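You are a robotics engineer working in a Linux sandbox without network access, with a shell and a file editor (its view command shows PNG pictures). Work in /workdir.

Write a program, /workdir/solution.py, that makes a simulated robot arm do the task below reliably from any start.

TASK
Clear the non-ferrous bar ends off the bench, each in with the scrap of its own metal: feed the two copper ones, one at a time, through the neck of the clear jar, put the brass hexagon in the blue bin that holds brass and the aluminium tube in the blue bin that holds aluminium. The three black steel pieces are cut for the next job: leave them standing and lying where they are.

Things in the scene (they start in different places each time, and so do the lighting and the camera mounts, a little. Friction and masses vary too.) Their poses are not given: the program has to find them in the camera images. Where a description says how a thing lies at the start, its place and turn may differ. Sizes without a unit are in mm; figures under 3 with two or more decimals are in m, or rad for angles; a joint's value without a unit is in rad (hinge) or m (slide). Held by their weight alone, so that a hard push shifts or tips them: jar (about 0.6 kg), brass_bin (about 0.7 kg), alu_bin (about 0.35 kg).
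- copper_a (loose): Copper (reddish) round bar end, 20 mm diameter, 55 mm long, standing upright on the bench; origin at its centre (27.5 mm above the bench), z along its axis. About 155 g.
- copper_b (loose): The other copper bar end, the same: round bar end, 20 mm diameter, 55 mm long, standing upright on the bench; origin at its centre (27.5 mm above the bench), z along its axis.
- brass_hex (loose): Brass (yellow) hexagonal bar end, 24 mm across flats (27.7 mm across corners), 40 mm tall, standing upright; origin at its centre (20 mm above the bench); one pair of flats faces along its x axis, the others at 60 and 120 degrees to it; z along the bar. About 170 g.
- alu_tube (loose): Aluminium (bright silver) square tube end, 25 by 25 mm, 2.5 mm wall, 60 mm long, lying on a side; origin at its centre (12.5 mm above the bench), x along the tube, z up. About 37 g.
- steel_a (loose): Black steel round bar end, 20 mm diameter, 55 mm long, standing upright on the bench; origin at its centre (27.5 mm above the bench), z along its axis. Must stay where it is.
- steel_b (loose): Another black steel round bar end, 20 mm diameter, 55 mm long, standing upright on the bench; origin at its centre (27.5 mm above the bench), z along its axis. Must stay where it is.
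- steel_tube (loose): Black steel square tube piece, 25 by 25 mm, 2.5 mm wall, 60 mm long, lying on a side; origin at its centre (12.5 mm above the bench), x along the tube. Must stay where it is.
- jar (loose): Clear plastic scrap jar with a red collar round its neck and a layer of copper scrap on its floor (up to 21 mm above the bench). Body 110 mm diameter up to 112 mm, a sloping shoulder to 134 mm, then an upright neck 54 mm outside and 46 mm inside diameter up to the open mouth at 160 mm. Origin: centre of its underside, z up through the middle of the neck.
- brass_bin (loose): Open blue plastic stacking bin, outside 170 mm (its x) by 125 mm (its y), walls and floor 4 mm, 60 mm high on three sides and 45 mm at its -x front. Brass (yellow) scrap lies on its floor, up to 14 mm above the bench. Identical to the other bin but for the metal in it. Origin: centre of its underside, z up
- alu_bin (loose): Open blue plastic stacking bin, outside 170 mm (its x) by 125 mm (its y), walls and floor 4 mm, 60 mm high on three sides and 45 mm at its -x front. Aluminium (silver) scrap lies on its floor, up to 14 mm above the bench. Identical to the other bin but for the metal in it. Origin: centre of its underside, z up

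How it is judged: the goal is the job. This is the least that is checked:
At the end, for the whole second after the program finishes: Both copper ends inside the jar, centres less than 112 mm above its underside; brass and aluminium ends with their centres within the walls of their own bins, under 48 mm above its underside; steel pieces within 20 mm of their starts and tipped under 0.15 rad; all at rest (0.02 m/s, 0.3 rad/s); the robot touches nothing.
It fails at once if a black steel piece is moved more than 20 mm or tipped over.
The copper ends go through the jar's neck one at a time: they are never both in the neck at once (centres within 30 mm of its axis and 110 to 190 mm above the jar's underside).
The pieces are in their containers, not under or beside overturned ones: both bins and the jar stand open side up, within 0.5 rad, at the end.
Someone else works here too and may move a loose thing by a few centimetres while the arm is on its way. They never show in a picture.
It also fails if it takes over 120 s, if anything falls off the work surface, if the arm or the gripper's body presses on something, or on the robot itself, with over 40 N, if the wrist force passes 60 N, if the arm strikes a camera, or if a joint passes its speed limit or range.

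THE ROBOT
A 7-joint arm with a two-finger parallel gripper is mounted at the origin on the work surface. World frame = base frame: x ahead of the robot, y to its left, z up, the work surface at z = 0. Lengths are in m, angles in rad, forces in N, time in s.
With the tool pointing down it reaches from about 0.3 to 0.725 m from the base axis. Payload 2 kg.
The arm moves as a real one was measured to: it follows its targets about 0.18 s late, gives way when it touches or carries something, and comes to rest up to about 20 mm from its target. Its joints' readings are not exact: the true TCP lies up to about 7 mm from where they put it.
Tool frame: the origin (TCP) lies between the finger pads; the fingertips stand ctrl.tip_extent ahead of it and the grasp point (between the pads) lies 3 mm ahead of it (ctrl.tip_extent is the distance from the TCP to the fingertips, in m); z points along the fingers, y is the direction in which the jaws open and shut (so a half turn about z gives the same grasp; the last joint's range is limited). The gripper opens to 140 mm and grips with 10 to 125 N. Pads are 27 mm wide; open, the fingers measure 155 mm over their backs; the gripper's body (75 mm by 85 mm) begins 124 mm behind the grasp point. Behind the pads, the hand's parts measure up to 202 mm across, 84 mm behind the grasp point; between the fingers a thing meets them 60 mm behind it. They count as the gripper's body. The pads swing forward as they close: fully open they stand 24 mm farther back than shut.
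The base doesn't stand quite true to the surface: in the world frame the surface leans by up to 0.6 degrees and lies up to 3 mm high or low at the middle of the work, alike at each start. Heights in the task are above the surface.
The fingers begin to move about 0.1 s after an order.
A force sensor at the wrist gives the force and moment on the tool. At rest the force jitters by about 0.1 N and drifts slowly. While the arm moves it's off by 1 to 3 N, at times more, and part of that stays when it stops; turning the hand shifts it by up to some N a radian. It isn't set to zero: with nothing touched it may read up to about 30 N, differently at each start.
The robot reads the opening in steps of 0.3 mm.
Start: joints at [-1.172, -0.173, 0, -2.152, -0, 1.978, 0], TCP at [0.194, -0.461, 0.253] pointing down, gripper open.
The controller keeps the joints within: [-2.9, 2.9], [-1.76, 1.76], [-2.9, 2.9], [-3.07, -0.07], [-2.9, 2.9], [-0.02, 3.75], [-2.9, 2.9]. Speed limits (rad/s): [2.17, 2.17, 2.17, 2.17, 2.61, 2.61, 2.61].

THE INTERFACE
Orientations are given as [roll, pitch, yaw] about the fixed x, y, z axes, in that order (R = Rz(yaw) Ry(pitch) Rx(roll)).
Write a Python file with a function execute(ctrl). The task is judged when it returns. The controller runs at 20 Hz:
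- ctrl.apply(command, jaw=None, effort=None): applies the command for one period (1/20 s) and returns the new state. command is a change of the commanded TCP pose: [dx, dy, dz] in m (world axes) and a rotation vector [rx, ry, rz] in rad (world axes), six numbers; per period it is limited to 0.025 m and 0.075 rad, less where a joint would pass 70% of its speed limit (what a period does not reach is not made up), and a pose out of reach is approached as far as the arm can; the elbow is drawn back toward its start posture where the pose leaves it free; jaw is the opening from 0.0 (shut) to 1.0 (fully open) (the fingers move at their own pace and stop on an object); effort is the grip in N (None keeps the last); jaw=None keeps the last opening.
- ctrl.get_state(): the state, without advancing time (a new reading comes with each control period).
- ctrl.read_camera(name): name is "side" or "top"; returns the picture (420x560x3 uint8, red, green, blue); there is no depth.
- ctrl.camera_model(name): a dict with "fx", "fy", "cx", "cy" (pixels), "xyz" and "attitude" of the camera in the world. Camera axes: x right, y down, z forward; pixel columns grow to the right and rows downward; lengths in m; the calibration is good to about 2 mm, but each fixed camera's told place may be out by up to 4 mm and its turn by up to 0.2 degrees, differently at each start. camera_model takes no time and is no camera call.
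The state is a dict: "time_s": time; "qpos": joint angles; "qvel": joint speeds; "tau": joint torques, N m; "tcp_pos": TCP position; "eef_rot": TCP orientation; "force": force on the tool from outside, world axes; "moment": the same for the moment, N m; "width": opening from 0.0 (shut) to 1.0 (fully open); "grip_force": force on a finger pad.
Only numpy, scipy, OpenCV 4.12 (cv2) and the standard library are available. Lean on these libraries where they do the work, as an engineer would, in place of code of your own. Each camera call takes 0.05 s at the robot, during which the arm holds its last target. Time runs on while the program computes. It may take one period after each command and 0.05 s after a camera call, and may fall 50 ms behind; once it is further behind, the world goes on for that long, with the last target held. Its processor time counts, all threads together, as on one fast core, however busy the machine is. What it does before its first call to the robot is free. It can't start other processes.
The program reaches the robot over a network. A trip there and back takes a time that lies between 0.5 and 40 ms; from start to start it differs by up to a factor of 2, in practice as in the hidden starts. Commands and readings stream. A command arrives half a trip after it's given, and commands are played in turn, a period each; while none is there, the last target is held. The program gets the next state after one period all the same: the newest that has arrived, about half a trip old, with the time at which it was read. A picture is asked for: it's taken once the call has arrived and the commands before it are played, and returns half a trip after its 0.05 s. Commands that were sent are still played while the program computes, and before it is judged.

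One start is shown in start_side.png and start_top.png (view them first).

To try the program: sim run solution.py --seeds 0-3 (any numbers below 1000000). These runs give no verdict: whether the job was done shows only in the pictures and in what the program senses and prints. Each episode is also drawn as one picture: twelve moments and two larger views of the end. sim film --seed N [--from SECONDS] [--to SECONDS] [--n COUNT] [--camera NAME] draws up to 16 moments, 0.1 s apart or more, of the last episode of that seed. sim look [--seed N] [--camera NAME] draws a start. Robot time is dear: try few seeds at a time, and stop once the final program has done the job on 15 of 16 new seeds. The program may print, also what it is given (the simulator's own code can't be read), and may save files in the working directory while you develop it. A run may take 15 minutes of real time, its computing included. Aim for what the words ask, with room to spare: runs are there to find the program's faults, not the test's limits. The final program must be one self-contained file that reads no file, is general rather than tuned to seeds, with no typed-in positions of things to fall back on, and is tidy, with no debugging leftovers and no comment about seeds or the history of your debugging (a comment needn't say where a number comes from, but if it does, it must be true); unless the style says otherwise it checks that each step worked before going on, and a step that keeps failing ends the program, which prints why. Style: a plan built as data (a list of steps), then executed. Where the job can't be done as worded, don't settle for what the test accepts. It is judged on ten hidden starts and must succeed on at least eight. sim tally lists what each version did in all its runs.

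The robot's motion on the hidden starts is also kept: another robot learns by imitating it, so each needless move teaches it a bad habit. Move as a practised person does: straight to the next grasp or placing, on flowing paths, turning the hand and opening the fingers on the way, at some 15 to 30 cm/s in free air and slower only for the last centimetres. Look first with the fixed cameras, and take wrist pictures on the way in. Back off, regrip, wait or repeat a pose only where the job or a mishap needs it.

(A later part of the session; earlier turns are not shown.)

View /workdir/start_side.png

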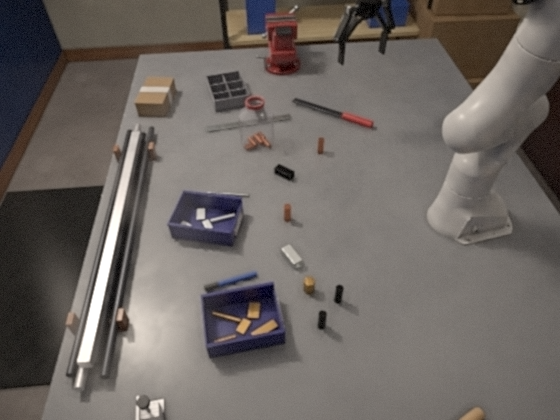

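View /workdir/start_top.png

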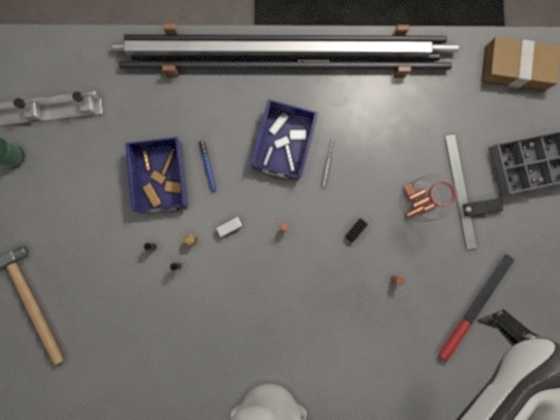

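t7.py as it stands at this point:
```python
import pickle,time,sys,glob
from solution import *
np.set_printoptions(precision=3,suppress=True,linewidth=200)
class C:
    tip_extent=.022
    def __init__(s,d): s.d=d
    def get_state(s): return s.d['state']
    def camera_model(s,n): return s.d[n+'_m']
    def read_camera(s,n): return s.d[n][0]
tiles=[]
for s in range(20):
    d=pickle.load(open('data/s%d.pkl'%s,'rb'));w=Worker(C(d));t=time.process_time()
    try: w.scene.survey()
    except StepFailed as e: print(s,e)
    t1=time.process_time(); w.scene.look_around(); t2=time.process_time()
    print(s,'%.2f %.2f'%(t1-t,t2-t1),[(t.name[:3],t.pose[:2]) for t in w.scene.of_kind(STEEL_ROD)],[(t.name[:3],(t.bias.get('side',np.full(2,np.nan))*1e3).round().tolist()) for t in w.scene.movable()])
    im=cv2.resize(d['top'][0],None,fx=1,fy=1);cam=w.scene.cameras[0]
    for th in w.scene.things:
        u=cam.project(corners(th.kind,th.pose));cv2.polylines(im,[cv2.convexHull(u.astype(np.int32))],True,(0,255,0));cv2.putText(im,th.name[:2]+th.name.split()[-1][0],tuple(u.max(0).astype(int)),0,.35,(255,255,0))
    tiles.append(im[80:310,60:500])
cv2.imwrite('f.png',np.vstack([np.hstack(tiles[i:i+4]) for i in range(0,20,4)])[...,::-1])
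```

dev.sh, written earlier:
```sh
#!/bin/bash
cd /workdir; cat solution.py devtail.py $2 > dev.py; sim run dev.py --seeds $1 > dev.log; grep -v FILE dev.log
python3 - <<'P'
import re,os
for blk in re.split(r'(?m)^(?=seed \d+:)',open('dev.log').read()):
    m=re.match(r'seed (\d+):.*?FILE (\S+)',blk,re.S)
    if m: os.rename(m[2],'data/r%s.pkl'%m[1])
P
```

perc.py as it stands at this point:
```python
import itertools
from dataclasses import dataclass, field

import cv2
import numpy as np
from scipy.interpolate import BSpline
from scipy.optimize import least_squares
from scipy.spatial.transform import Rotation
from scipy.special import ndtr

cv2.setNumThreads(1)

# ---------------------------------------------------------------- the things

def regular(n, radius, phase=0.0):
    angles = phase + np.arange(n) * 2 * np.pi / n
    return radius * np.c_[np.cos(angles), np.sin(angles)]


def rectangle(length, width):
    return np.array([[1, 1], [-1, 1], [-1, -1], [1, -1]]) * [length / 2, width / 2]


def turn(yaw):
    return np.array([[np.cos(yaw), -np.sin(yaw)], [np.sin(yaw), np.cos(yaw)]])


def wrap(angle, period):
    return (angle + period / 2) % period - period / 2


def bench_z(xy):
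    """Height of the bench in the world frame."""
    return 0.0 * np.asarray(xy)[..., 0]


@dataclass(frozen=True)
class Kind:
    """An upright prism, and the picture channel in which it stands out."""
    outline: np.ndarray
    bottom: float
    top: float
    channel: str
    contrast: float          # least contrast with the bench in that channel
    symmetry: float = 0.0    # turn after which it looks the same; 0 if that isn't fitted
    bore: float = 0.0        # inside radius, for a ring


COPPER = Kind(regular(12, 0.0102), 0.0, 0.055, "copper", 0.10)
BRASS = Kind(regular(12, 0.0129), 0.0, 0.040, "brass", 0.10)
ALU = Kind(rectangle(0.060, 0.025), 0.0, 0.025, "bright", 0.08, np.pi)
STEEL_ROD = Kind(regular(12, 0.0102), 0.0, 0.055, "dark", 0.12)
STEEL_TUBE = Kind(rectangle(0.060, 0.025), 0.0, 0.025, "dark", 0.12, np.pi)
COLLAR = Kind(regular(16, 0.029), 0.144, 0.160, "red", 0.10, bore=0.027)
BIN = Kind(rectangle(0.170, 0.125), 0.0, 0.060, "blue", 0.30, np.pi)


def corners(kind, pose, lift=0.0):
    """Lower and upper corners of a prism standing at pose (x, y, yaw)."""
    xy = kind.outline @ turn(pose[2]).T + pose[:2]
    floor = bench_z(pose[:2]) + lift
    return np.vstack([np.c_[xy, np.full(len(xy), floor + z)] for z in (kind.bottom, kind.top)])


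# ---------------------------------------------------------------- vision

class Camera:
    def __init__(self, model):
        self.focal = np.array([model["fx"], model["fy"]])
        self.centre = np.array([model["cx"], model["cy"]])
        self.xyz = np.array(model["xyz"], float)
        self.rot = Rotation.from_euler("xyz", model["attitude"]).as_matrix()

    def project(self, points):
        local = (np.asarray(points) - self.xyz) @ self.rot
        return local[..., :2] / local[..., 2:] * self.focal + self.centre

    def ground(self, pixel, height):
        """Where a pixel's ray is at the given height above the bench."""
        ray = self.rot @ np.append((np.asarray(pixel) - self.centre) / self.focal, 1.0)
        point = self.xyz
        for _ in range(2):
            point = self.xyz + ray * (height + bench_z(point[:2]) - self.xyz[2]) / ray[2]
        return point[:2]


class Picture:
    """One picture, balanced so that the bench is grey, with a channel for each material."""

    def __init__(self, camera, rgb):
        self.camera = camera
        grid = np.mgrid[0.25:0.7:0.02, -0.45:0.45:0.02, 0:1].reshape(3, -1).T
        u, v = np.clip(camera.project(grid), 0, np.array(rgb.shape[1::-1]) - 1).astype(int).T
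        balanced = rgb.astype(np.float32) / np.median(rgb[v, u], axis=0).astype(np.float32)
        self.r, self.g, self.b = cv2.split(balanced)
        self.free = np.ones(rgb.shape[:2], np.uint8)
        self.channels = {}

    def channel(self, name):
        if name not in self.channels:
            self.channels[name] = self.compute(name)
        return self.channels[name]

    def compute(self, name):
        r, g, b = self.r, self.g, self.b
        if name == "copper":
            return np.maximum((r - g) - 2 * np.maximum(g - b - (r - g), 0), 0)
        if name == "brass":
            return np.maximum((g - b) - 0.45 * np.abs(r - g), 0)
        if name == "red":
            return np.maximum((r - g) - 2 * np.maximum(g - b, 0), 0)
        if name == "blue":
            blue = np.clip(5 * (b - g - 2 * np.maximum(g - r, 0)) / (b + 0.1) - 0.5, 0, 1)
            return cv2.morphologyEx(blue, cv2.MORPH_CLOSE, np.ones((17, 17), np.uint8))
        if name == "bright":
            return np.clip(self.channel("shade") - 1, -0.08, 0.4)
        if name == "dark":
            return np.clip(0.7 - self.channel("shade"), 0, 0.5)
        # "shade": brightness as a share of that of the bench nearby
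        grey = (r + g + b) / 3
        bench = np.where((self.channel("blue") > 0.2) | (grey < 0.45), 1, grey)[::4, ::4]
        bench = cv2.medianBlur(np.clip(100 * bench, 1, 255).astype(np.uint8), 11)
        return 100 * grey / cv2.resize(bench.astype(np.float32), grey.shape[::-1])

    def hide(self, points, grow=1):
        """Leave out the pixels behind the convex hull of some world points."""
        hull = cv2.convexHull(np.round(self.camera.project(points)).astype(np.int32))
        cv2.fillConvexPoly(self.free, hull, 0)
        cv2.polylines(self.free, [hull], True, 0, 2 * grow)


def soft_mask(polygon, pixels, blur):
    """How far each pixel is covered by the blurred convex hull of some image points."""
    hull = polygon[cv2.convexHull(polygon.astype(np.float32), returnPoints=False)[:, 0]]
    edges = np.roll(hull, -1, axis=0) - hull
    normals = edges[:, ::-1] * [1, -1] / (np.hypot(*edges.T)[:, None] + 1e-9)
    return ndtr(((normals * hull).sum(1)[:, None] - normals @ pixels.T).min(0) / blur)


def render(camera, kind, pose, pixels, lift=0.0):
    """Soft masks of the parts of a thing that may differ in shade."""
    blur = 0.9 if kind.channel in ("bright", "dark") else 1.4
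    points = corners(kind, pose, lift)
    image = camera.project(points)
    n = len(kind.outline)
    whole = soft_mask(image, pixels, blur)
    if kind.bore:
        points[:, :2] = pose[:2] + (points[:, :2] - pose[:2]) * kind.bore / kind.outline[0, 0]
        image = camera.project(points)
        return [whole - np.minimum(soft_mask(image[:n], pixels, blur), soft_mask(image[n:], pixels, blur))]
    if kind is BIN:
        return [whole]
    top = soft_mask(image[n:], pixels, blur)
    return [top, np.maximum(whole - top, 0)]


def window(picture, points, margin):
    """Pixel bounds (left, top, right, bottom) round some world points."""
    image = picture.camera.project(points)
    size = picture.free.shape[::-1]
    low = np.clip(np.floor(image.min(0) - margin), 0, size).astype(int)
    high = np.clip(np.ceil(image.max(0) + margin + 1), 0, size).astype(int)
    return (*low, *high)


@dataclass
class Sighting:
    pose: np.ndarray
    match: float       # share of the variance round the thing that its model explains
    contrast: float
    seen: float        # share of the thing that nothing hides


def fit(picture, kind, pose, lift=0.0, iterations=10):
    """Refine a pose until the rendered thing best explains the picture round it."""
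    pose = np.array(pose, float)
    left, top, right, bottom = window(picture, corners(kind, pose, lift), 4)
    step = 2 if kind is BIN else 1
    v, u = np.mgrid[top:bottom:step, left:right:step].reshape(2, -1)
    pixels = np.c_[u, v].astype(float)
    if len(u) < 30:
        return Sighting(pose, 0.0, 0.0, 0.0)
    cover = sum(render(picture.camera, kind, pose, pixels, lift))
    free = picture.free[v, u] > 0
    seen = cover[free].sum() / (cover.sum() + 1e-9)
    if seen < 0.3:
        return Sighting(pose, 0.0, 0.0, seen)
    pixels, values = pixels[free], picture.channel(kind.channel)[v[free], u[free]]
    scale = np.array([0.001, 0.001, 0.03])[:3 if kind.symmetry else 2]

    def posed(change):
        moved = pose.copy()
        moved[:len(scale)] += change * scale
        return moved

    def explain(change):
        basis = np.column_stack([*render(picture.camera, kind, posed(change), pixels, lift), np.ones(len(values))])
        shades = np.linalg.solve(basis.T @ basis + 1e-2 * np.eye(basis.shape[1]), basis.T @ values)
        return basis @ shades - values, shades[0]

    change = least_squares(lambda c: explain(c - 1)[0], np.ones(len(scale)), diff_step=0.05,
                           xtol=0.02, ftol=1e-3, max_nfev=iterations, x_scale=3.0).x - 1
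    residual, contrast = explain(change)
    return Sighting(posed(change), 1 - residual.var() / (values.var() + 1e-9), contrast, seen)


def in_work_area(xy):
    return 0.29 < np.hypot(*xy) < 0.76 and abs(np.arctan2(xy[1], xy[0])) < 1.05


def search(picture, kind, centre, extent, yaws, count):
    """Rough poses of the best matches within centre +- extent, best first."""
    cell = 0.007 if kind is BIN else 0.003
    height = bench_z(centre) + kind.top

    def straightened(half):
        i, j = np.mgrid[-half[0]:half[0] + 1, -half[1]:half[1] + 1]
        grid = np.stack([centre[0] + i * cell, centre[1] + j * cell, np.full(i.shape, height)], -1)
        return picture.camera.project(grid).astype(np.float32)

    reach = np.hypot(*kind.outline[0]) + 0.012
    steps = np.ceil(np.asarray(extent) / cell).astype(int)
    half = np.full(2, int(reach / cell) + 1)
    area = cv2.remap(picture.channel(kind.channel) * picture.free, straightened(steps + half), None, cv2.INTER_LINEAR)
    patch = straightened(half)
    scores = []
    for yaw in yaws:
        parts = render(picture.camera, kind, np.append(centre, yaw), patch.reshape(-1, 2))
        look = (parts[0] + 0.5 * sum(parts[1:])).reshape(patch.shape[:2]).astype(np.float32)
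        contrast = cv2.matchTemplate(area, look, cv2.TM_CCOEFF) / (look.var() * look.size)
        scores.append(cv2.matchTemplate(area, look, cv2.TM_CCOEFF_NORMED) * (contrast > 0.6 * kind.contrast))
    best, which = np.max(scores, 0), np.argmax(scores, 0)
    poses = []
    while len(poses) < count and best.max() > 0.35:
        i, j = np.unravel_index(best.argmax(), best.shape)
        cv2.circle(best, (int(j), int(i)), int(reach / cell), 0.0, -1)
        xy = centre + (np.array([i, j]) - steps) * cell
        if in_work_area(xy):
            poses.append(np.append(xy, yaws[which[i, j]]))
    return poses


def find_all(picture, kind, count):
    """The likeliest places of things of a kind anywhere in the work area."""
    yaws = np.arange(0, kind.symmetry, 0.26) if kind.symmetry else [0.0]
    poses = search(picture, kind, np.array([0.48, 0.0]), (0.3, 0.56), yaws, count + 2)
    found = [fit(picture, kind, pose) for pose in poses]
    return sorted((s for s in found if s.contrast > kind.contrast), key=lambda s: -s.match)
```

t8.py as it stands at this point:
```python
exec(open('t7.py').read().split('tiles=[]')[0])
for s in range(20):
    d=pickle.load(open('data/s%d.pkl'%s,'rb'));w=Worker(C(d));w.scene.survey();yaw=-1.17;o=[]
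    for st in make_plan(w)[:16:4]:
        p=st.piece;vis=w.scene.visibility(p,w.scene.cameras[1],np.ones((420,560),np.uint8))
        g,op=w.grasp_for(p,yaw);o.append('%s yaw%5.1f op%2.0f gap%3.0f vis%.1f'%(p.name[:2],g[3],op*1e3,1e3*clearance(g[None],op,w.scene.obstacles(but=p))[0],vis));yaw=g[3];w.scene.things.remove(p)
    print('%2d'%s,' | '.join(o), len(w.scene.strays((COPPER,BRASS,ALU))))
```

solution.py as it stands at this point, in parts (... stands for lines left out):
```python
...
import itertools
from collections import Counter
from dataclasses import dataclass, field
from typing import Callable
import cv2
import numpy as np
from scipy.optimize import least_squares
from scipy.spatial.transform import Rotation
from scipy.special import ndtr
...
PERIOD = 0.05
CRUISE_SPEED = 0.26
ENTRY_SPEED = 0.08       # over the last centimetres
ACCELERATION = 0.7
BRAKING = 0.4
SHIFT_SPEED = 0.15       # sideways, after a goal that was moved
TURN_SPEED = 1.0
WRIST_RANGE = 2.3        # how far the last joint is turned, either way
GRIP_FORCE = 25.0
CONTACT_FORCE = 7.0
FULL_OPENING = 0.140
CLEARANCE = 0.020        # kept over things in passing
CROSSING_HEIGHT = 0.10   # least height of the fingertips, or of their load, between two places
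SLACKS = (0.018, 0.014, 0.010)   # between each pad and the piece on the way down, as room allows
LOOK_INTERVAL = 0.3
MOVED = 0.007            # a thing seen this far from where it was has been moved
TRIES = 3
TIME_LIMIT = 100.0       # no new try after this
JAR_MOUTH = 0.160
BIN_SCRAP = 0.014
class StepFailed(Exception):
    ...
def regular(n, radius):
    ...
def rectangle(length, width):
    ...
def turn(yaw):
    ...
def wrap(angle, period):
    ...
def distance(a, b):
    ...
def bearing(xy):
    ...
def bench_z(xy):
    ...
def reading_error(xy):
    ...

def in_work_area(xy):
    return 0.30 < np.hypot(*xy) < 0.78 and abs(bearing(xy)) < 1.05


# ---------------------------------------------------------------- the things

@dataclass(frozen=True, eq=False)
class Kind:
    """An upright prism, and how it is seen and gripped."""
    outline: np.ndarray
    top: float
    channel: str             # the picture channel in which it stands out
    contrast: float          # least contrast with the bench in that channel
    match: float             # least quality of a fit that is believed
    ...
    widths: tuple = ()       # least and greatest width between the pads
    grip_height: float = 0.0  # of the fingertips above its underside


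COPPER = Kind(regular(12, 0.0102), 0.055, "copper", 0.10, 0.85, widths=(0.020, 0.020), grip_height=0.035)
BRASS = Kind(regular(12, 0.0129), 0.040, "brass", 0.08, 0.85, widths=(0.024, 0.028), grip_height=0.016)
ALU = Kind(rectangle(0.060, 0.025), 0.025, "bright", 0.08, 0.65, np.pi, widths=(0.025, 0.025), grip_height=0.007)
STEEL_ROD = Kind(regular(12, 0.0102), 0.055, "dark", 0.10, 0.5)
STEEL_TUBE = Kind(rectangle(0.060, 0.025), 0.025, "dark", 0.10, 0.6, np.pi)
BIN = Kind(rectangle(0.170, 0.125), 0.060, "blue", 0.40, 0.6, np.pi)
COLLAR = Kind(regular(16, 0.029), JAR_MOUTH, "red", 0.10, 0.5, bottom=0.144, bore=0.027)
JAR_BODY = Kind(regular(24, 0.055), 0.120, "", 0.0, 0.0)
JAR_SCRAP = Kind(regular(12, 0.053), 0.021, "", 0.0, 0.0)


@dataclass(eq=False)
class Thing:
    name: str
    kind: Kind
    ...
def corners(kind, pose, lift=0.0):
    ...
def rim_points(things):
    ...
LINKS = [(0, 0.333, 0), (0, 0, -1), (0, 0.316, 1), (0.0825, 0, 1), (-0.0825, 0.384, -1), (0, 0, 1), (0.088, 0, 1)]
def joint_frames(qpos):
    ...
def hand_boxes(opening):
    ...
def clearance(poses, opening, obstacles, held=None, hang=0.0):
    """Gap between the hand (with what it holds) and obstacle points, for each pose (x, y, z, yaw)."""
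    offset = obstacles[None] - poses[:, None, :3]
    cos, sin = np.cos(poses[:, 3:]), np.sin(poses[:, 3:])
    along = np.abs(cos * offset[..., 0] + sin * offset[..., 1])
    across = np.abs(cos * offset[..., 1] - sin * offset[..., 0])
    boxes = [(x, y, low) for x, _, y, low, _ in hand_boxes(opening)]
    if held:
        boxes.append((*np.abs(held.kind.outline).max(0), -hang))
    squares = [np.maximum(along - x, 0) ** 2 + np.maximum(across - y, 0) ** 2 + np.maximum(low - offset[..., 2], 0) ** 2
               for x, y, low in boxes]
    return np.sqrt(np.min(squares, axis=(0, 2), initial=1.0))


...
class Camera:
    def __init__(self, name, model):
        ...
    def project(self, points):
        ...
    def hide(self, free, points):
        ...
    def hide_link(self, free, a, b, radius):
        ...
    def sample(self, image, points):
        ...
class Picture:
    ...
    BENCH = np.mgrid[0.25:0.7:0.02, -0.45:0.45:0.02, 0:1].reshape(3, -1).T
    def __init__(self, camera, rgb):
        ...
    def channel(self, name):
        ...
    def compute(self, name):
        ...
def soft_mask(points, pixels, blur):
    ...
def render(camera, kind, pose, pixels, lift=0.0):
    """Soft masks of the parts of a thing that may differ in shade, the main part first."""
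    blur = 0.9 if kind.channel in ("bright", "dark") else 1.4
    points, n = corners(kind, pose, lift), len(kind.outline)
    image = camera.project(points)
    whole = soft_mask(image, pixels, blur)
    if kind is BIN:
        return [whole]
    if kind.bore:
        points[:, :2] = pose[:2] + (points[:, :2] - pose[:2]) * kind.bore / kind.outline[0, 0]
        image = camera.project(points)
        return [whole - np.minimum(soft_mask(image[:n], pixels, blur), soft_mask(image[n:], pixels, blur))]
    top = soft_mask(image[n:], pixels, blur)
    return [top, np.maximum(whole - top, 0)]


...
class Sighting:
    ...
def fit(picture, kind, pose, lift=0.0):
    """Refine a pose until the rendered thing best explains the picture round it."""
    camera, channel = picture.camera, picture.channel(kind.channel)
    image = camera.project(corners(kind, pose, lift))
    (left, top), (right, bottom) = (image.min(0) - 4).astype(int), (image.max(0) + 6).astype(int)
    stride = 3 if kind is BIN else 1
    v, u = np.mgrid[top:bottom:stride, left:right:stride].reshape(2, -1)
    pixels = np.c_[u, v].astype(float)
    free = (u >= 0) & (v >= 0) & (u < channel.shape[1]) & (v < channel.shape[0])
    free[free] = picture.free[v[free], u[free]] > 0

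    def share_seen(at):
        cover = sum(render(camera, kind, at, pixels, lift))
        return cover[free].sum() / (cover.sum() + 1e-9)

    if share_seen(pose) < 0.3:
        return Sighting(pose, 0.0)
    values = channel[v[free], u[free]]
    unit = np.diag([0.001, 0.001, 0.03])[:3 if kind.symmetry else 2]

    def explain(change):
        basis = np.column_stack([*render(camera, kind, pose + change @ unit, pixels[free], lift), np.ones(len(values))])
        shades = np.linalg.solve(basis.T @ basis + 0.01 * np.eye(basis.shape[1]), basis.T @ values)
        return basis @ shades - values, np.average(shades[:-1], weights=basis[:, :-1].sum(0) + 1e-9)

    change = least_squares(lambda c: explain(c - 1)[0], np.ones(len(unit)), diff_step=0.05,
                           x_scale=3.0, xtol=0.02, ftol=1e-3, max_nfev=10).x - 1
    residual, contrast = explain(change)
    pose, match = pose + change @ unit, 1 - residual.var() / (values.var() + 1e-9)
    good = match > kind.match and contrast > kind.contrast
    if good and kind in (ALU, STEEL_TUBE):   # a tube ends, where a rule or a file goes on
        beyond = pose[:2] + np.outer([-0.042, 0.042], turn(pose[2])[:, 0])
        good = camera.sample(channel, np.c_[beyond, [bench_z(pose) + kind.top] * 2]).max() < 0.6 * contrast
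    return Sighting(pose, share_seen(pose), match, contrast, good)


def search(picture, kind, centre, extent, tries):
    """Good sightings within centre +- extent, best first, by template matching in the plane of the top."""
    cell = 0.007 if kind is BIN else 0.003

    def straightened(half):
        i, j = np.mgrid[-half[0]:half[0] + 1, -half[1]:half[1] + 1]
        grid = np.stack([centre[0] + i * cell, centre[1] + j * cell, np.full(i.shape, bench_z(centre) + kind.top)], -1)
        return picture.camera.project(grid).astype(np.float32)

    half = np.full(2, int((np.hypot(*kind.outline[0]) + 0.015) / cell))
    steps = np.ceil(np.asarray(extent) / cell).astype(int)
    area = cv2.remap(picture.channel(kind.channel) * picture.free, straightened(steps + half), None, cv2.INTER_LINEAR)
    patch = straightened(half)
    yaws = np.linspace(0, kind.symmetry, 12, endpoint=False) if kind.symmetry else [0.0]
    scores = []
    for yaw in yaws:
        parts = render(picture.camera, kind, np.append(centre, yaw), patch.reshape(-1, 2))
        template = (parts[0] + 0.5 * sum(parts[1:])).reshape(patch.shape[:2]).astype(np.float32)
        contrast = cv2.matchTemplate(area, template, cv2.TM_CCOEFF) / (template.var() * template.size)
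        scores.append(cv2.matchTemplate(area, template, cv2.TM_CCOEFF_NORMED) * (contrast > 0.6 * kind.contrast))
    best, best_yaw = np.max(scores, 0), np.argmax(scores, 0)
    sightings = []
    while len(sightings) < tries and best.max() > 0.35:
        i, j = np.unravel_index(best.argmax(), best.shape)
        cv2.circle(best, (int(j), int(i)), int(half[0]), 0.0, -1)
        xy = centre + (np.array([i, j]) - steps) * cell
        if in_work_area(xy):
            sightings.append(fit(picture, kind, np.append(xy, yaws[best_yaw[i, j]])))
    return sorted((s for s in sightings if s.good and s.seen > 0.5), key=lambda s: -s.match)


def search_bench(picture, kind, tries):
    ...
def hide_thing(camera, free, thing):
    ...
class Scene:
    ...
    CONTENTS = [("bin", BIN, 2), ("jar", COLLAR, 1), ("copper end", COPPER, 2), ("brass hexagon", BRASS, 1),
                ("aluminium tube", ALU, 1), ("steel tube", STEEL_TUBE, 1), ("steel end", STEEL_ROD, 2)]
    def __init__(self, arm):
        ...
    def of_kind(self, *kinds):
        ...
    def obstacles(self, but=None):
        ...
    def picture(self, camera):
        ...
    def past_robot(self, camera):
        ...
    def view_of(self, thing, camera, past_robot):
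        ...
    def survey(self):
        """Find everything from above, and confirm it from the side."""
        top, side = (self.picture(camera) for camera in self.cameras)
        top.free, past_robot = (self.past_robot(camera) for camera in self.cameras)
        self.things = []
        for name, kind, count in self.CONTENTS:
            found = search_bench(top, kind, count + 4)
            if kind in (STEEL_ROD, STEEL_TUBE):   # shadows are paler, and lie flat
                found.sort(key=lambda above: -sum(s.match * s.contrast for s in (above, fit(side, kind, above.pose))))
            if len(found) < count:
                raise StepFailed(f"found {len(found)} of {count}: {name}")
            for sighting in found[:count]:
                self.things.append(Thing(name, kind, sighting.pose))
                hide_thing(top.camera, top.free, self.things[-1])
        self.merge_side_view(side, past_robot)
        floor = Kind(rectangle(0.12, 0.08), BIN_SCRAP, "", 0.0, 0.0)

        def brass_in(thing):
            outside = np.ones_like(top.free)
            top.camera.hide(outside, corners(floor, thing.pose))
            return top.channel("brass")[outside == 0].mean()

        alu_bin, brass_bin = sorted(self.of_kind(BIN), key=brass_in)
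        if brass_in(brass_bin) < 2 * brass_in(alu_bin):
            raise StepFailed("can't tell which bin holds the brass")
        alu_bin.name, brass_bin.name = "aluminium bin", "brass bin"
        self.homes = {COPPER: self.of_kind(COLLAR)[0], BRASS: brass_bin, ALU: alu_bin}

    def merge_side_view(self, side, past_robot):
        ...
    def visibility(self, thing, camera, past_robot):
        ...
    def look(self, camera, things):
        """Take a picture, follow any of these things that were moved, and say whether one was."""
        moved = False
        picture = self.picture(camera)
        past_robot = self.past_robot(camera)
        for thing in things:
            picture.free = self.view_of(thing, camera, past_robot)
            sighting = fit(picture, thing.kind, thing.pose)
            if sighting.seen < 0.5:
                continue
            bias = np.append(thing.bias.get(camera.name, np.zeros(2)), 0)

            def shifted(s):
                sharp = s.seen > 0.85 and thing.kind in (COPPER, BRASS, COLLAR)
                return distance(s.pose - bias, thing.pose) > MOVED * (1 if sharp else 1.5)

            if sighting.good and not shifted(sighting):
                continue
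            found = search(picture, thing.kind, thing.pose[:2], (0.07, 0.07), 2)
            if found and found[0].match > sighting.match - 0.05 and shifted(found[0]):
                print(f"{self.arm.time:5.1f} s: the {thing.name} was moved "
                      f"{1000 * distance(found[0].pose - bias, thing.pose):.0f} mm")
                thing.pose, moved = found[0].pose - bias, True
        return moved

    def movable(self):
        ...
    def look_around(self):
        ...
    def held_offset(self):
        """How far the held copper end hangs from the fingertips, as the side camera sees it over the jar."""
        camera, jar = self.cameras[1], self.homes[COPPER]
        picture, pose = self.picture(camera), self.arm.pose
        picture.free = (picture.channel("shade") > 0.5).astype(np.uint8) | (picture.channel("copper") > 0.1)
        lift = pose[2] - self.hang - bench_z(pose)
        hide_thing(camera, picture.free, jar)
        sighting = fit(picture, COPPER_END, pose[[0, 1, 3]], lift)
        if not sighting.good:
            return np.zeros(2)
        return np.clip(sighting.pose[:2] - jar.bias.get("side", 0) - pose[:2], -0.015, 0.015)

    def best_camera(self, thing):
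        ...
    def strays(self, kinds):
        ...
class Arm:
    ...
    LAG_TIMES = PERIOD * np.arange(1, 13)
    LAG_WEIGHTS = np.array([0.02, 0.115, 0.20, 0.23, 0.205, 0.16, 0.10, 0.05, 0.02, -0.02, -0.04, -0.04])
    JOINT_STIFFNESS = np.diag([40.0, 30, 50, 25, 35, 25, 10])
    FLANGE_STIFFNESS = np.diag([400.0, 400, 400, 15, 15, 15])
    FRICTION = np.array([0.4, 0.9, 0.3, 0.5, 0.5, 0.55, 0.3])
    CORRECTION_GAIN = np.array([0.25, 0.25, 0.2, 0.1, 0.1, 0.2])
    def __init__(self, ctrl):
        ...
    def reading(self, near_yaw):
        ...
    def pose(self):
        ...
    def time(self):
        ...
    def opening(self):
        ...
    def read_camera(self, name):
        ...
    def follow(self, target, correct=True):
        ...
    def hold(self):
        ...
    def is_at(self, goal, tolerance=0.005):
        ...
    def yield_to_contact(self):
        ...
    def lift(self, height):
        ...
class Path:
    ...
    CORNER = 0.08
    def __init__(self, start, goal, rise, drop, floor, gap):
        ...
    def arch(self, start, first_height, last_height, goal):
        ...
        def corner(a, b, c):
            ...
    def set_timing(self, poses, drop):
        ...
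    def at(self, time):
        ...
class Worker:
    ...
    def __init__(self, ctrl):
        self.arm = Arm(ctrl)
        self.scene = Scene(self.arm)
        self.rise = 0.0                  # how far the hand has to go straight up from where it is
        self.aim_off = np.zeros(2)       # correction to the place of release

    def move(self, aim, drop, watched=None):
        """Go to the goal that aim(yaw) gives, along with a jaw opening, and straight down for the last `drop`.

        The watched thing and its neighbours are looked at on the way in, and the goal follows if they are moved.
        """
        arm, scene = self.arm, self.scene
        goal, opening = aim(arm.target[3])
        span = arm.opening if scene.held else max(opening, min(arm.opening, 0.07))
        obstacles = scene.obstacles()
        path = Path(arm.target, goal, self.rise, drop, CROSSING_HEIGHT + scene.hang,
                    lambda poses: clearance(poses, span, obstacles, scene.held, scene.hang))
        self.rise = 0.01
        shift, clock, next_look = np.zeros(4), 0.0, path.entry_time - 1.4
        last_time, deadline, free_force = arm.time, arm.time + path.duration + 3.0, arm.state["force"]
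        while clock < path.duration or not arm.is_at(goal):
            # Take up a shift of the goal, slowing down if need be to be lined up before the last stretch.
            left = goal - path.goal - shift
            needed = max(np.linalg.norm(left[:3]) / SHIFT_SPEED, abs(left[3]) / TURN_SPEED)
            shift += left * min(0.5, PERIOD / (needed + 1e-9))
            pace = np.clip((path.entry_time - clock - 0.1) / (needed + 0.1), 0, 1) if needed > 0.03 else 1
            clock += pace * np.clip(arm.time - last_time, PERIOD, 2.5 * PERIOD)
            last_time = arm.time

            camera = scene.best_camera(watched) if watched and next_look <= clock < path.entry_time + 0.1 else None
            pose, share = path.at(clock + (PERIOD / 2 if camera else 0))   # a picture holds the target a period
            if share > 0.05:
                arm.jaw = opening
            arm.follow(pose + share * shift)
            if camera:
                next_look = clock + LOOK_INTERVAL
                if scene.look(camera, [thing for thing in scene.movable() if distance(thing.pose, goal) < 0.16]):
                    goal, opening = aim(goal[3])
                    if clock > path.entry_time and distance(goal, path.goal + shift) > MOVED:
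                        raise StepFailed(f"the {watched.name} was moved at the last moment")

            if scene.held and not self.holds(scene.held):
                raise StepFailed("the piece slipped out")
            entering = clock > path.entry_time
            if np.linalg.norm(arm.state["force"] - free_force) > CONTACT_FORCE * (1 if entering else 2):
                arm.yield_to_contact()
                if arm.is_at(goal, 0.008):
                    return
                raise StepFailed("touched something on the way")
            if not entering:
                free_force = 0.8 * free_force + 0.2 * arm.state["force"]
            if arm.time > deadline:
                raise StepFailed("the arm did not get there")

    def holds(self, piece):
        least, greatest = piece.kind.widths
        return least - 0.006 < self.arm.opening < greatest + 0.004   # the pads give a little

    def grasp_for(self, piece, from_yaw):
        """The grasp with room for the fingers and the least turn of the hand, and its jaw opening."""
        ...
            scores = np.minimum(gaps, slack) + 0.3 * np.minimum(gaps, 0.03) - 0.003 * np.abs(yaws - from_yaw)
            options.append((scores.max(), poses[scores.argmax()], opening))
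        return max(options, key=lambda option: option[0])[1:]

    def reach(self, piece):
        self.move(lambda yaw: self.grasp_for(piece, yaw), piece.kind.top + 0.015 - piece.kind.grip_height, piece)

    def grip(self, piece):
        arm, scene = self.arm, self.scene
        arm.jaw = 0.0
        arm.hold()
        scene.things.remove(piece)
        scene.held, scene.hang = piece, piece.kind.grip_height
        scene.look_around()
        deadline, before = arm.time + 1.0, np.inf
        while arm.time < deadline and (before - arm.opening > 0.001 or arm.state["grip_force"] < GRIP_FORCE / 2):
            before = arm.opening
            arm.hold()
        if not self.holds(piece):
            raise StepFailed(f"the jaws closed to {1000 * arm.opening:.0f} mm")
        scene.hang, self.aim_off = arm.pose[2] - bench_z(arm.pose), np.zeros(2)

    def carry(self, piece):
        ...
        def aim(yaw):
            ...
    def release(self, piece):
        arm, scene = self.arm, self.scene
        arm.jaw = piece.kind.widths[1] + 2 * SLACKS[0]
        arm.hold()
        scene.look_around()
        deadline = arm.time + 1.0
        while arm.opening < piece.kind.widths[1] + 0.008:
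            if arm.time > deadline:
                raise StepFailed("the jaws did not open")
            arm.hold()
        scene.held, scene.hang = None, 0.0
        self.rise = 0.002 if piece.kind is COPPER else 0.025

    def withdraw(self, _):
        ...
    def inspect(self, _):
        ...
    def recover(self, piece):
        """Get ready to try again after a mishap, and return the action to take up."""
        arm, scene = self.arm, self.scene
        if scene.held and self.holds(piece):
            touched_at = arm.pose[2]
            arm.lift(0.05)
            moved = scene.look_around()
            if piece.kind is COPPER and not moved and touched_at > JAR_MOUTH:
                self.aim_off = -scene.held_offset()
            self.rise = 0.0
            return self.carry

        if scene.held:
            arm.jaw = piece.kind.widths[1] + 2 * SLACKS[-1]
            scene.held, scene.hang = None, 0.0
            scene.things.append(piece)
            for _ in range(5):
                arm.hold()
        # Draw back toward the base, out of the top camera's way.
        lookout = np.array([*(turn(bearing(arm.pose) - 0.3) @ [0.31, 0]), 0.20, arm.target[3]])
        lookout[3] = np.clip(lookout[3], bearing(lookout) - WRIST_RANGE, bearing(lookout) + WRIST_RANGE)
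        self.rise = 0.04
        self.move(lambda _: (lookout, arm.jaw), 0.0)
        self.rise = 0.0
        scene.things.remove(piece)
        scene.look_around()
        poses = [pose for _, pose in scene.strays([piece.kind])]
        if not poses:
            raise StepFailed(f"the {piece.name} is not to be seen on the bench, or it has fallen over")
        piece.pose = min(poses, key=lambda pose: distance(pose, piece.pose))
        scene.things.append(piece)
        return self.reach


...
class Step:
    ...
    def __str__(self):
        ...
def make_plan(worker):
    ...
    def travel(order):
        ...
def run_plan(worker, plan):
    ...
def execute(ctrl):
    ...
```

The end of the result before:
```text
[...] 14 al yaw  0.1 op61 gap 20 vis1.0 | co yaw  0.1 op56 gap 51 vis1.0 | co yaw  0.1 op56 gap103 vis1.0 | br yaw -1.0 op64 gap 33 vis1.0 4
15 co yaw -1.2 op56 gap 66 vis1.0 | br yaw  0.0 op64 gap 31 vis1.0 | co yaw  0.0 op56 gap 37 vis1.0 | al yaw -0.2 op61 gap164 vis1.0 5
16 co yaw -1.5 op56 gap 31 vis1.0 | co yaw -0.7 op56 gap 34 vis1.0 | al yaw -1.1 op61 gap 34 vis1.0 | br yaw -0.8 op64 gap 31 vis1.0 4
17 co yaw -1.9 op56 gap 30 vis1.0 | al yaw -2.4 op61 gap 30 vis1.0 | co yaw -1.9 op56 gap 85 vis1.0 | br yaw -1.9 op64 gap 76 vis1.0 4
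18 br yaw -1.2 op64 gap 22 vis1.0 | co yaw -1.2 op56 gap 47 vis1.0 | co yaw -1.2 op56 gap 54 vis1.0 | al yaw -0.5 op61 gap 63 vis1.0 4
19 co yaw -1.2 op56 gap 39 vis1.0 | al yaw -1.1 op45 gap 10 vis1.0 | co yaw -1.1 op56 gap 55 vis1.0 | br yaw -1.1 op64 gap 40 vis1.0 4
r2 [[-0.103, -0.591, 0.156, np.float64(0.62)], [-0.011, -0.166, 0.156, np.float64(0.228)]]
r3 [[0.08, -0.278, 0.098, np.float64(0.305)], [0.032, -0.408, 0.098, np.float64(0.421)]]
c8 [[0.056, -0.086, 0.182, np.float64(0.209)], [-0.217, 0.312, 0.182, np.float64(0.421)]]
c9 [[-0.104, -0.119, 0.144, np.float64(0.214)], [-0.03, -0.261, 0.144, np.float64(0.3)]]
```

```bash
cd /workdir; python3 - <<'E'
s=open('solution.py').read()
def rep(a,b):
    global s
    assert s.count(a)==1,a
    s=s.replace(a,b)
def between(a,b,new):
    global s
    i=s.index(a);j=s.index(b,i) if b else len(s);s=s[:i]+new+s[j:]
between("@dataclass(frozen=True, eq=False)\nclass Kind","STEEL_ROD =",'''@dataclass(frozen=True)
class Grip:
    """A way to take a piece."""
    least: float             # width between the pads
    greatest: float
    turn: float = 0.0        # of the hand against the piece
    along: float = 0.0       # from its middle, along its x axis
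    penalty: float = 0.0     # room for the fingers that is given up before this way is chosen


@dataclass(frozen=True, eq=False)
class Kind:
    """An upright prism, and how it is seen and gripped."""
    outline: np.ndarray
    top: float
    channel: str = ""        # the picture channel in which it stands out
    contrast: float = 0.0    # least contrast with the bench in that channel
    match: float = 0.0       # least quality of a fit that is believed
    symmetry: float = 0.0    # turn after which it looks the same; 0 if it looks round
    bottom: float = 0.0
    bore: float = 0.0        # inside radius of a ring
    grips: tuple = ()
    grip_height: float = 0.0  # of the fingertips above its underside


COPPER = Kind(regular(12, 0.0102), 0.055, "copper", 0.10, 0.85, grips=(Grip(0.020, 0.020),), grip_height=0.035)
# The hexagon looks round at the cameras' resolution; the pads turn it onto its flats, or hold it by two edges.
BRASS = Kind(regular(12, 0.0129), 0.040, "brass", 0.08, 0.85, grips=(Grip(0.024, 0.028),), grip_height=0.016)
ALU = Kind(rectangle(0.060, 0.025), 0.025, "bright", 0.08, 0.65, np.pi, grip_height=0.007,
           grips=(Grip(0.025, 0.025), Grip(0.025, 0.025, along=0.012, penalty=0.005),
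                  Grip(0.025, 0.025, along=-0.012, penalty=0.005), Grip(0.060, 0.060, np.pi / 2, penalty=0.009)))
''')
rep('0.120, "", 0.0, 0.0)','0.120)')
rep('0.021, "", 0.0, 0.0)','0.021)\nBIN_FLOOR = Kind(rectangle(0.12, 0.08), BIN_SCRAP)')
rep('        floor = Kind(rectangle(0.12, 0.08), BIN_SCRAP, "", 0.0, 0.0)\n','')
rep("corners(floor, thing.pose)","corners(BIN_FLOOR, thing.pose)")
rep("    if kind is BIN:\n        return [whole]","    if kind is BIN or lift:\n        return [whole]")
rep("COPPER_END","COPPER")
rep("boxes.append((*np.abs(held.kind.outline).max(0), -hang))","radius = np.hypot(*held.kind.outline[0])\n        boxes.append((radius, radius, -hang))")
between("    def holds(self","    def grip(self",'''    def holds(self):
        return self.way.least - 0.006 < self.arm.opening < self.way.greatest + 0.004   # the pads give a little

    def grasp_for(self, piece, from_yaw):
        """The pose, jaw opening and way of gripping with room for the fingers and the least turn of the hand."""
        kind, obstacles, options = piece.kind, self.scene.obstacles(but=piece), []
        for way, slack in itertools.product(kind.grips, SLACKS):
            xy = piece.pose[:2] + way.along * turn(piece.pose[2])[:, 0]
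            if kind.symmetry:
                yaws = piece.pose[2] + way.turn + kind.symmetry * np.arange(-3, 4)
            else:
                yaws = from_yaw + 0.1 * np.arange(-32, 33)
            yaws = yaws[np.abs(bearing(xy) - yaws) < WRIST_RANGE]
            poses = np.c_[np.tile([*xy, bench_z(xy) + kind.grip_height], (len(yaws), 1)), yaws]
            opening = way.greatest + 2 * slack
            gaps = clearance(poses, opening, obstacles)
            room = np.minimum(gaps, slack) + 0.3 * np.minimum(gaps, 0.03)
            scores = room - way.penalty - 0.003 * np.abs(yaws - from_yaw)
            options.append((scores.max(), poses[scores.argmax()], opening, way))
        return max(options, key=lambda option: option[0])[1:]

    def reach(self, piece):
        def aim(yaw):
            pose, opening, self.way = self.grasp_for(piece, yaw)
            return pose, opening

        self.move(aim, piece.kind.top + 0.015 - piece.kind.grip_height, piece)

''')
s=s.replace("self.holds(scene.held)","self.holds()").replace("self.holds(piece)","self.holds()").replace("piece.kind.widths[1]","self.way.greatest")
rep("        self.aim_off = np.zeros(2) ","        self.way = None                  # how the present piece is gripped\n        self.aim_off = np.zeros(2) ")
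rep("span = arm.opening if scene.held else max(opening, min(arm.opening, 0.07))","span = arm.opening if scene.held else opening")
open('solution.py','w').write(s)
E
cat > t8.py <<'E'
exec(open('t7.py').read().split('tiles=[]')[0])
for s in range(20):
    d=pickle.load(open('data/s%d.pkl'%s,'rb'));w=Worker(C(d));w.scene.survey();yaw=-1.17;o=[]
    for st in make_plan(w)[:16:4]:
        p=st.piece
        g,op,way=w.grasp_for(p,yaw)
        if p.kind is ALU: o.append('%s yaw%5.1f op%2.0f gap%3.0f %.3f'%(p.name[:2],g[3],op*1e3,1e3*clearance(g[None],op,w.scene.obstacles(but=p))[0],way.along))
        yaw=g[3];w.scene.things.remove(p)
    sc=w.scene;cam=sc.cameras[0];P=sc.picture(cam);P.free=sc.past_robot(cam)
    for t in sc.things: hide_thing(cam,P.free,t)
    print('%2d'%s,*o,[(k.channel,(x.pose[:2]).round(2).tolist() if i>=n else '',round(float(x.match),2),round(float(x.contrast),2)) for k,n in((COPPER,2),(BRASS,1),(ALU,1)) for i,x in enumerate(search_bench(P,k,6)) if i>=n or k is ALU])
E
python3 t8.py
```

```text
 0 al yaw -2.4 op61 gap 62 0.000 [('bright', '', 0.92, 0.41), ('bright', [0.43, -0.5], 0.69, 0.14)]
 1 al yaw -1.0 op61 gap 63 0.000 [('bright', '', 0.9, 0.39)]
 2 al yaw -0.6 op96 gap 20 0.000 [('bright', '', 0.91, 0.28)]
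 3 al yaw -1.6 op61 gap 54 0.000 [('bright', '', 0.93, 0.38)]
 4 al yaw -1.9 op61 gap 47 0.000 [('bright', '', 0.96, 0.41)]
 5 al yaw  0.6 op96 gap 36 0.000 [('bright', '', 0.92, 0.36)]
 6 al yaw -1.1 op61 gap 41 0.000 [('bright', '', 0.82, 0.24)]
 7 al yaw -0.6 op61 gap 60 0.000 [('bright', '', 0.87, 0.25)]
 8 al yaw  0.8 op61 gap 46 0.000 [('bright', '', 0.86, 0.31)]
 9 al yaw  0.8 op61 gap 55 0.000 [('bright', '', 0.92, 0.38), ('bright', [0.44, -0.5], 0.8, 0.16)]
10 al yaw  1.1 op61 gap 59 0.000 [('bright', '', 0.93, 0.39)]
11 al yaw  1.0 op61 gap 28 0.000 [('bright', '', 0.77, 0.27)]
12 al yaw -1.3 op61 gap 50 0.000 [('bright', '', 0.93, 0.44)]
13 al yaw -1.5 op61 gap 51 0.000 [('bright', '', 0.96, 0.39), ('bright', [0.43, -0.51], 0.76, 0.17)]
14 al yaw  0.1 op61 gap 20 0.000 [('bright', '', 0.95, 0.37)]
15 al yaw -0.2 op61 gap164 0.000 [('bright', '', 0.95, 0.34), ('bright', [0.44, -0.5], 0.75, 0.25)]
16 al yaw -1.1 op61 gap 34 0.000 [('bright', '', 0.88, 0.28)]
17 al yaw -2.4 op61 gap 30 0.000 [('bright', '', 0.89, 0.33)]
18 al yaw -0.5 op61 gap 63 0.000 [('bright', '', 0.84, 0.17)]
19 al yaw  0.4 op96 gap 41 0.000 [('bright', '', 0.93, 0.38)]
```

```bash
cd /workdir; python3 - <<'E'
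s=open('solution.py').read()
def rep(a,b):
    global s
    assert s.count(a)==1,a
    s=s.replace(a,b)
def between(a,b,new):
    global s
    i=s.index(a);j=s.index(b,i) if b else len(s);s=s[:i]+new+s[j:]
between("    good = match > kind.match and","def search(",'''    good = match > kind.match and contrast > kind.contrast
    if kind in (ALU, STEEL_TUBE):
        good = good and not goes_on(picture, kind, pose, contrast)
    return Sighting(pose, share_seen(pose), match, contrast, good)


def goes_on(picture, kind, pose, contrast):
    """A tube ends, where a rule or a file goes on."""
    for direction in (-1, 1):
        xy = pose[:2] + np.outer(direction * np.linspace(0.04, 0.13, 12), turn(pose[2])[:, 0])
        line = np.c_[xy, np.full(len(xy), bench_z(pose) + kind.top)]
        values, free = (picture.camera.sample(image, line) for image in (picture.channel(kind.channel), picture.free))
        if np.mean(values * free > 0.5 * contrast) > 0.4:
            return True
    return False


''')
rep('"copper", 0.10, 0.85','"copper", 0.10, 0.78');rep('"brass", 0.08, 0.85','"brass", 0.08, 0.78');rep('"bright", 0.08, 0.65','"bright", 0.08, 0.6')
rep('"red", 0.10, 0.5','"red", 0.10, 0.45');rep('"blue", 0.40, 0.6','"blue", 0.40, 0.55')
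rep("if found and found[0].match > sighting.match - 0.05 and","if found and found[0].match > max(sighting.match - 0.05, thing.kind.match + 0.1) and")
rep('''                found.sort(key=lambda above: -sum(s.match * s.contrast for s in (above, fit(side, kind, above.pose))))
''','''                found.sort(key=lambda above: -sum(s.match * s.contrast for s in (above, fit(side, kind, above.pose))))
            elif kind is ALU:
                found.sort(key=lambda sighting: -sighting.match - 0.5 * sighting.contrast)
''')
open('solution.py','w').write(s)
E
python3 t8.py | cut -c1-200;  python3 t7.py | cut -c1-110; ./dev.sh 2,5,19,18,12,17
```

```text
 0 al yaw -2.4 op61 gap 62 0.000 [('bright', '', 0.92, 0.41)]
 1 al yaw -1.0 op61 gap 63 0.000 [('bright', '', 0.9, 0.39)]
 2 al yaw -0.6 op96 gap 20 0.000 [('bright', '', 0.91, 0.28)]
 3 al yaw -1.6 op61 gap 54 0.000 [('bright', '', 0.93, 0.38)]
 4 al yaw -1.9 op61 gap 47 0.000 [('bright', '', 0.96, 0.41)]
 5 al yaw  0.6 op96 gap 36 0.000 [('bright', '', 0.92, 0.36), ('bright', [0.35, 0.58], 0.72, 0.33)]
 6 al yaw -1.1 op61 gap 41 0.000 [('bright', '', 0.82, 0.24)]
 7 al yaw -0.6 op61 gap 60 0.000 [('bright', '', 0.87, 0.25)]
 8 al yaw  0.8 op61 gap 46 0.000 [('bright', '', 0.86, 0.31), ('bright', [0.63, -0.01], 0.65, 0.19)]
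 9 al yaw  0.8 op61 gap 55 0.000 [('bright', '', 0.92, 0.38)]
10 al yaw  1.1 op61 gap 59 0.000 [('bright', '', 0.93, 0.39)]
11 al yaw  1.0 op61 gap 28 0.000 [('bright', '', 0.77, 0.27)]
12 al yaw -1.3 op61 gap 50 0.000 [('bright', '', 0.93, 0.44)]
13 al yaw -1.5 op61 gap 51 0.000 [('bright', '', 0.96, 0.39)]
14 al yaw  0.1 op61 gap 20 0.000 [('bright', '', 0.95, 0.37)]
15 al yaw -0.2 op61 gap164 0.000 [('bright', '', 0.95, 0.34)]
16 al yaw -1.1 op61 gap 34 0.000 [('bright', '', 0.88, 0.28)]
17 al yaw -2.4 op61 gap 30 0.000 [('bright', '', 0.89, 0.33)]
18 al yaw -0.5 op61 gap 63 0.000 [('bright', '', 0.84, 0.17)]
19 al yaw  0.4 op96 gap 41 0.000 [('bright', '', 0.93, 0.38)]
0 0.36 0.09 [('ste', array([0.442, 0.196])), ('ste', array([ 0.373, -0.155]))] [('alu', [-1.0, 5.0]), ('bra', 
1 0.34 0.09 [('ste', array([0.417, 0.239])), ('ste', array([ 0.493, -0.094]))] [('alu', [-1.0, -6.0]), ('bra',
  0.0 s: the aluminium tube was moved 123 mm
2 0.36 0.09 [('ste', array([ 0.481, -0.221])), ('ste', array([0.41, 0.29]))] [('bra', [-4.0, 2.0]), ('alu', [-
3 0.33 0.10 [('ste', array([0.349, 0.321])), ('ste', array([0.521, 0.081]))] [('bra', [-2.0, 3.0]), ('alu', [-
4 0.37 0.07 [('ste', array([0.389, 0.356])), ('ste', array([ 0.403, -0.344]))] [('alu', [-6.0, -7.0]), ('bra',
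5 0.37 0.08 [('ste', array([0.384, 0.272])), ('ste', array([ 0.447, -0.132]))] [('bra', [1.0, 6.0]), ('alu', [
6 0.35 0.08 [('ste', array([0.408, 0.249])), ('ste', array([ 0.361, -0.31 ]))] [('bra', [2.0, -5.0]), ('alu', 
7 0.38 0.07 [('ste', array([ 0.444, -0.023])), ('ste', array([ 0.391, -0.157]))] [('alu', [-1.0, 3.0]), ('bra'
8 0.32 0.07 [('ste', array([0.367, 0.151])), ('ste', array([ 0.355, -0.232]))] [('bra', [2.0, 1.0]), ('alu', [
9 0.34 0.07 [('ste', array([ 0.387, -0.322])), ('ste', array([0.382, 0.337]))] [('alu', [-2.0, 8.0]), ('bra', 
10 0.36 0.07 [('ste', array([0.385, 0.207])), ('ste', array([ 0.514, -0.129]))] [('alu', [-0.0, 2.0]), ('bra',
11 0.35 0.07 [('ste', array([ 0.409, -0.304])), ('ste', array([0.483, 0.119]))] [('bra', [-1.0, -2.0]), ('alu'
12 0.33 0.06 [('ste', array([0.361, 0.321])), ('ste', array([0.503, 0.107]))] [('bra', [-1.0, -2.0]), ('alu', 
13 0.34 0.06 [('ste', array([0.373, 0.318])), ('ste', array([ 0.411, -0.282]))] [('alu', [-2.0, 4.0]), ('bra',
14 0.35 0.08 [('ste', array([0.342, 0.315])), ('ste', array([ 0.357, -0.318]))] [('bra', [0.0, 2.0]), ('alu', 
15 0.35 0.08 [('ste', array([0.379, 0.223])), ('ste', array([ 0.482, -0.09 ]))] [('bra', [1.0, -4.0]), ('alu',
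16 0.33 0.07 [('ste', array([ 0.455, -0.099])), ('ste', array([0.478, 0.114]))] [('alu', [-2.0, -3.0]), ('bra'
17 0.36 0.09 [('ste', array([ 0.512, -0.139])), ('ste', array([0.388, 0.32 ]))] [('bra', [-1.0, 2.0]), ('alu',
  0.0 s: the aluminium tube was moved 12 mm
18 0.35 0.09 [('ste', array([ 0.443, -0.017])), ('ste', array([ 0.381, -0.341]))] [('alu', [-1.0, 0.0]), ('bra
19 0.31 0.07 [('ste', array([ 0.407, -0.317])), ('ste', array([0.449, 0.104]))] [('alu', [0.0, -2.0]), ('bra',
seed 2: ran (25.86 s, 0.62 s of it while the program computed)
  peaks (forces smoothed over 0.04 s; joint_speed as a share of its limit): {'wrist_N': 4.7, 'joint_speed': 0.46}; upsets: ['copper_a was moved 19 mm at 1.6 s']
  printed:
      2.6 s: the copper end was moved 18 mm
      [2.8 grip aluminium tube w=58.7]
      [10.1 grip copper end w=18.2]
      [16.2 grip copper end w=18.2]
      [21.4 grip brass hexagon w=24.6]
     24.4 s: 'inspect' failed: a non-ferrous piece is still on the bench
     24.4 s: stopped: gave up on 'inspect': a non-ferrous piece is still on the bench
seed 5: ran (25.84 s, 0.61 s of it while the program computed)
  peaks (forces smoothed over 0.04 s; joint_speed as a share of its limit): {'wrist_N': 4.04, 'joint_speed': 0.47}
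  printed:
      [3.0 grip copper end w=18.2]
      [9.9 grip copper end w=18.2]
      [15.1 grip brass hexagon w=25.1]
      [20.9 grip aluminium tube w=58.7]
     24.3 s: 'inspect' failed: a non-ferrous piece is still on the bench
     24.3 s: stopped: gave up on 'inspect': a non-ferrous piece is still on the bench
seed 19: ran (26.85 s, 0.55 s of it while the program computed)
  peaks (forces smoothed over 0.04 s; joint_speed as a share of its limit): {'wrist_N': 4.44, 'joint_speed': 0.49}
  printed:
      [3.7 grip copper end w=18.2]
      [9.6 grip aluminium tube w=59.2]
      [15.3 grip copper end w=18.2]
      [22.5 grip brass hexagon w=22.8]
     25.4 s: done
seed 18: ran (25.92 s, 0.71 s of it while the program computed)
  peaks (forces smoothed over 0.04 s; joint_speed as a share of its limit): {'wrist_N': 3.95, 'joint_speed': 0.48}; upsets: ['copper_a was moved 35 mm at 2.7 s']
  printed:
      3.3 s: the copper end was moved 34 mm
      3.4 s: the aluminium tube was moved 12 mm
      [3.6 grip brass hexagon w=23.4]
      [8.9 grip copper end w=18.2]
     13.8 s: the aluminium tube was moved 13 mm
     13.8 s: the aluminium tube was moved 12 mm
      [14.0 grip copper end w=18.2]
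     16.3 s: the aluminium tube was moved 12 mm
     16.4 s: the aluminium tube was moved 12 mm
     17.2 s: the aluminium tube was moved 13 mm
     17.5 s: the aluminium tube was moved 13 mm
      [19.4 grip aluminium tube w=23.7]
     24.5 s: done
seed 12: ran (23.72 s, 0.5 s of it while the program computed)
  peaks (forces smoothed over 0.04 s; joint_speed as a share of its limit): {'wrist_N': 3.99, 'joint_speed': 0.45}
  printed:
      [3.7 grip brass hexagon w=23.4]
      [8.8 grip copper end w=18.2]
      [14.0 grip copper end w=18.2]
      [19.1 grip aluminium tube w=23.7]
     22.3 s: done
seed 17: ran (24.81 s, 0.64 s of it while the program computed)
  peaks (forces smoothed over 0.04 s; joint_speed as a share of its limit): {'wrist_N': 4.23, 'joint_speed': 0.52}
  printed:
      [3.1 grip copper end w=18.2]
      [9.0 grip aluminium tube w=23.7]
      [14.7 grip copper end w=18.2]
      [19.7 grip brass hexagon w=25.7]
     23.4 s: 'inspect' failed: a non-ferrous piece is still on the bench
     23.4 s: stopped: gave up on 'inspect': a non-ferrous piece is still on the bench
seed 2 drawn, picture: /workdir/pics/film_45_2.png
seed 5 drawn, picture: /workdir/pics/film_45_5.png
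seed 12 drawn, picture: /workdir/pics/film_45_12.png
seed 17 drawn, picture: /workdir/pics/film_45_17.png
seed 18 drawn, picture: /workdir/pics/film_45_18.png
seed 19 drawn, picture: /workdir/pics/film_45_19.png
6 run
```

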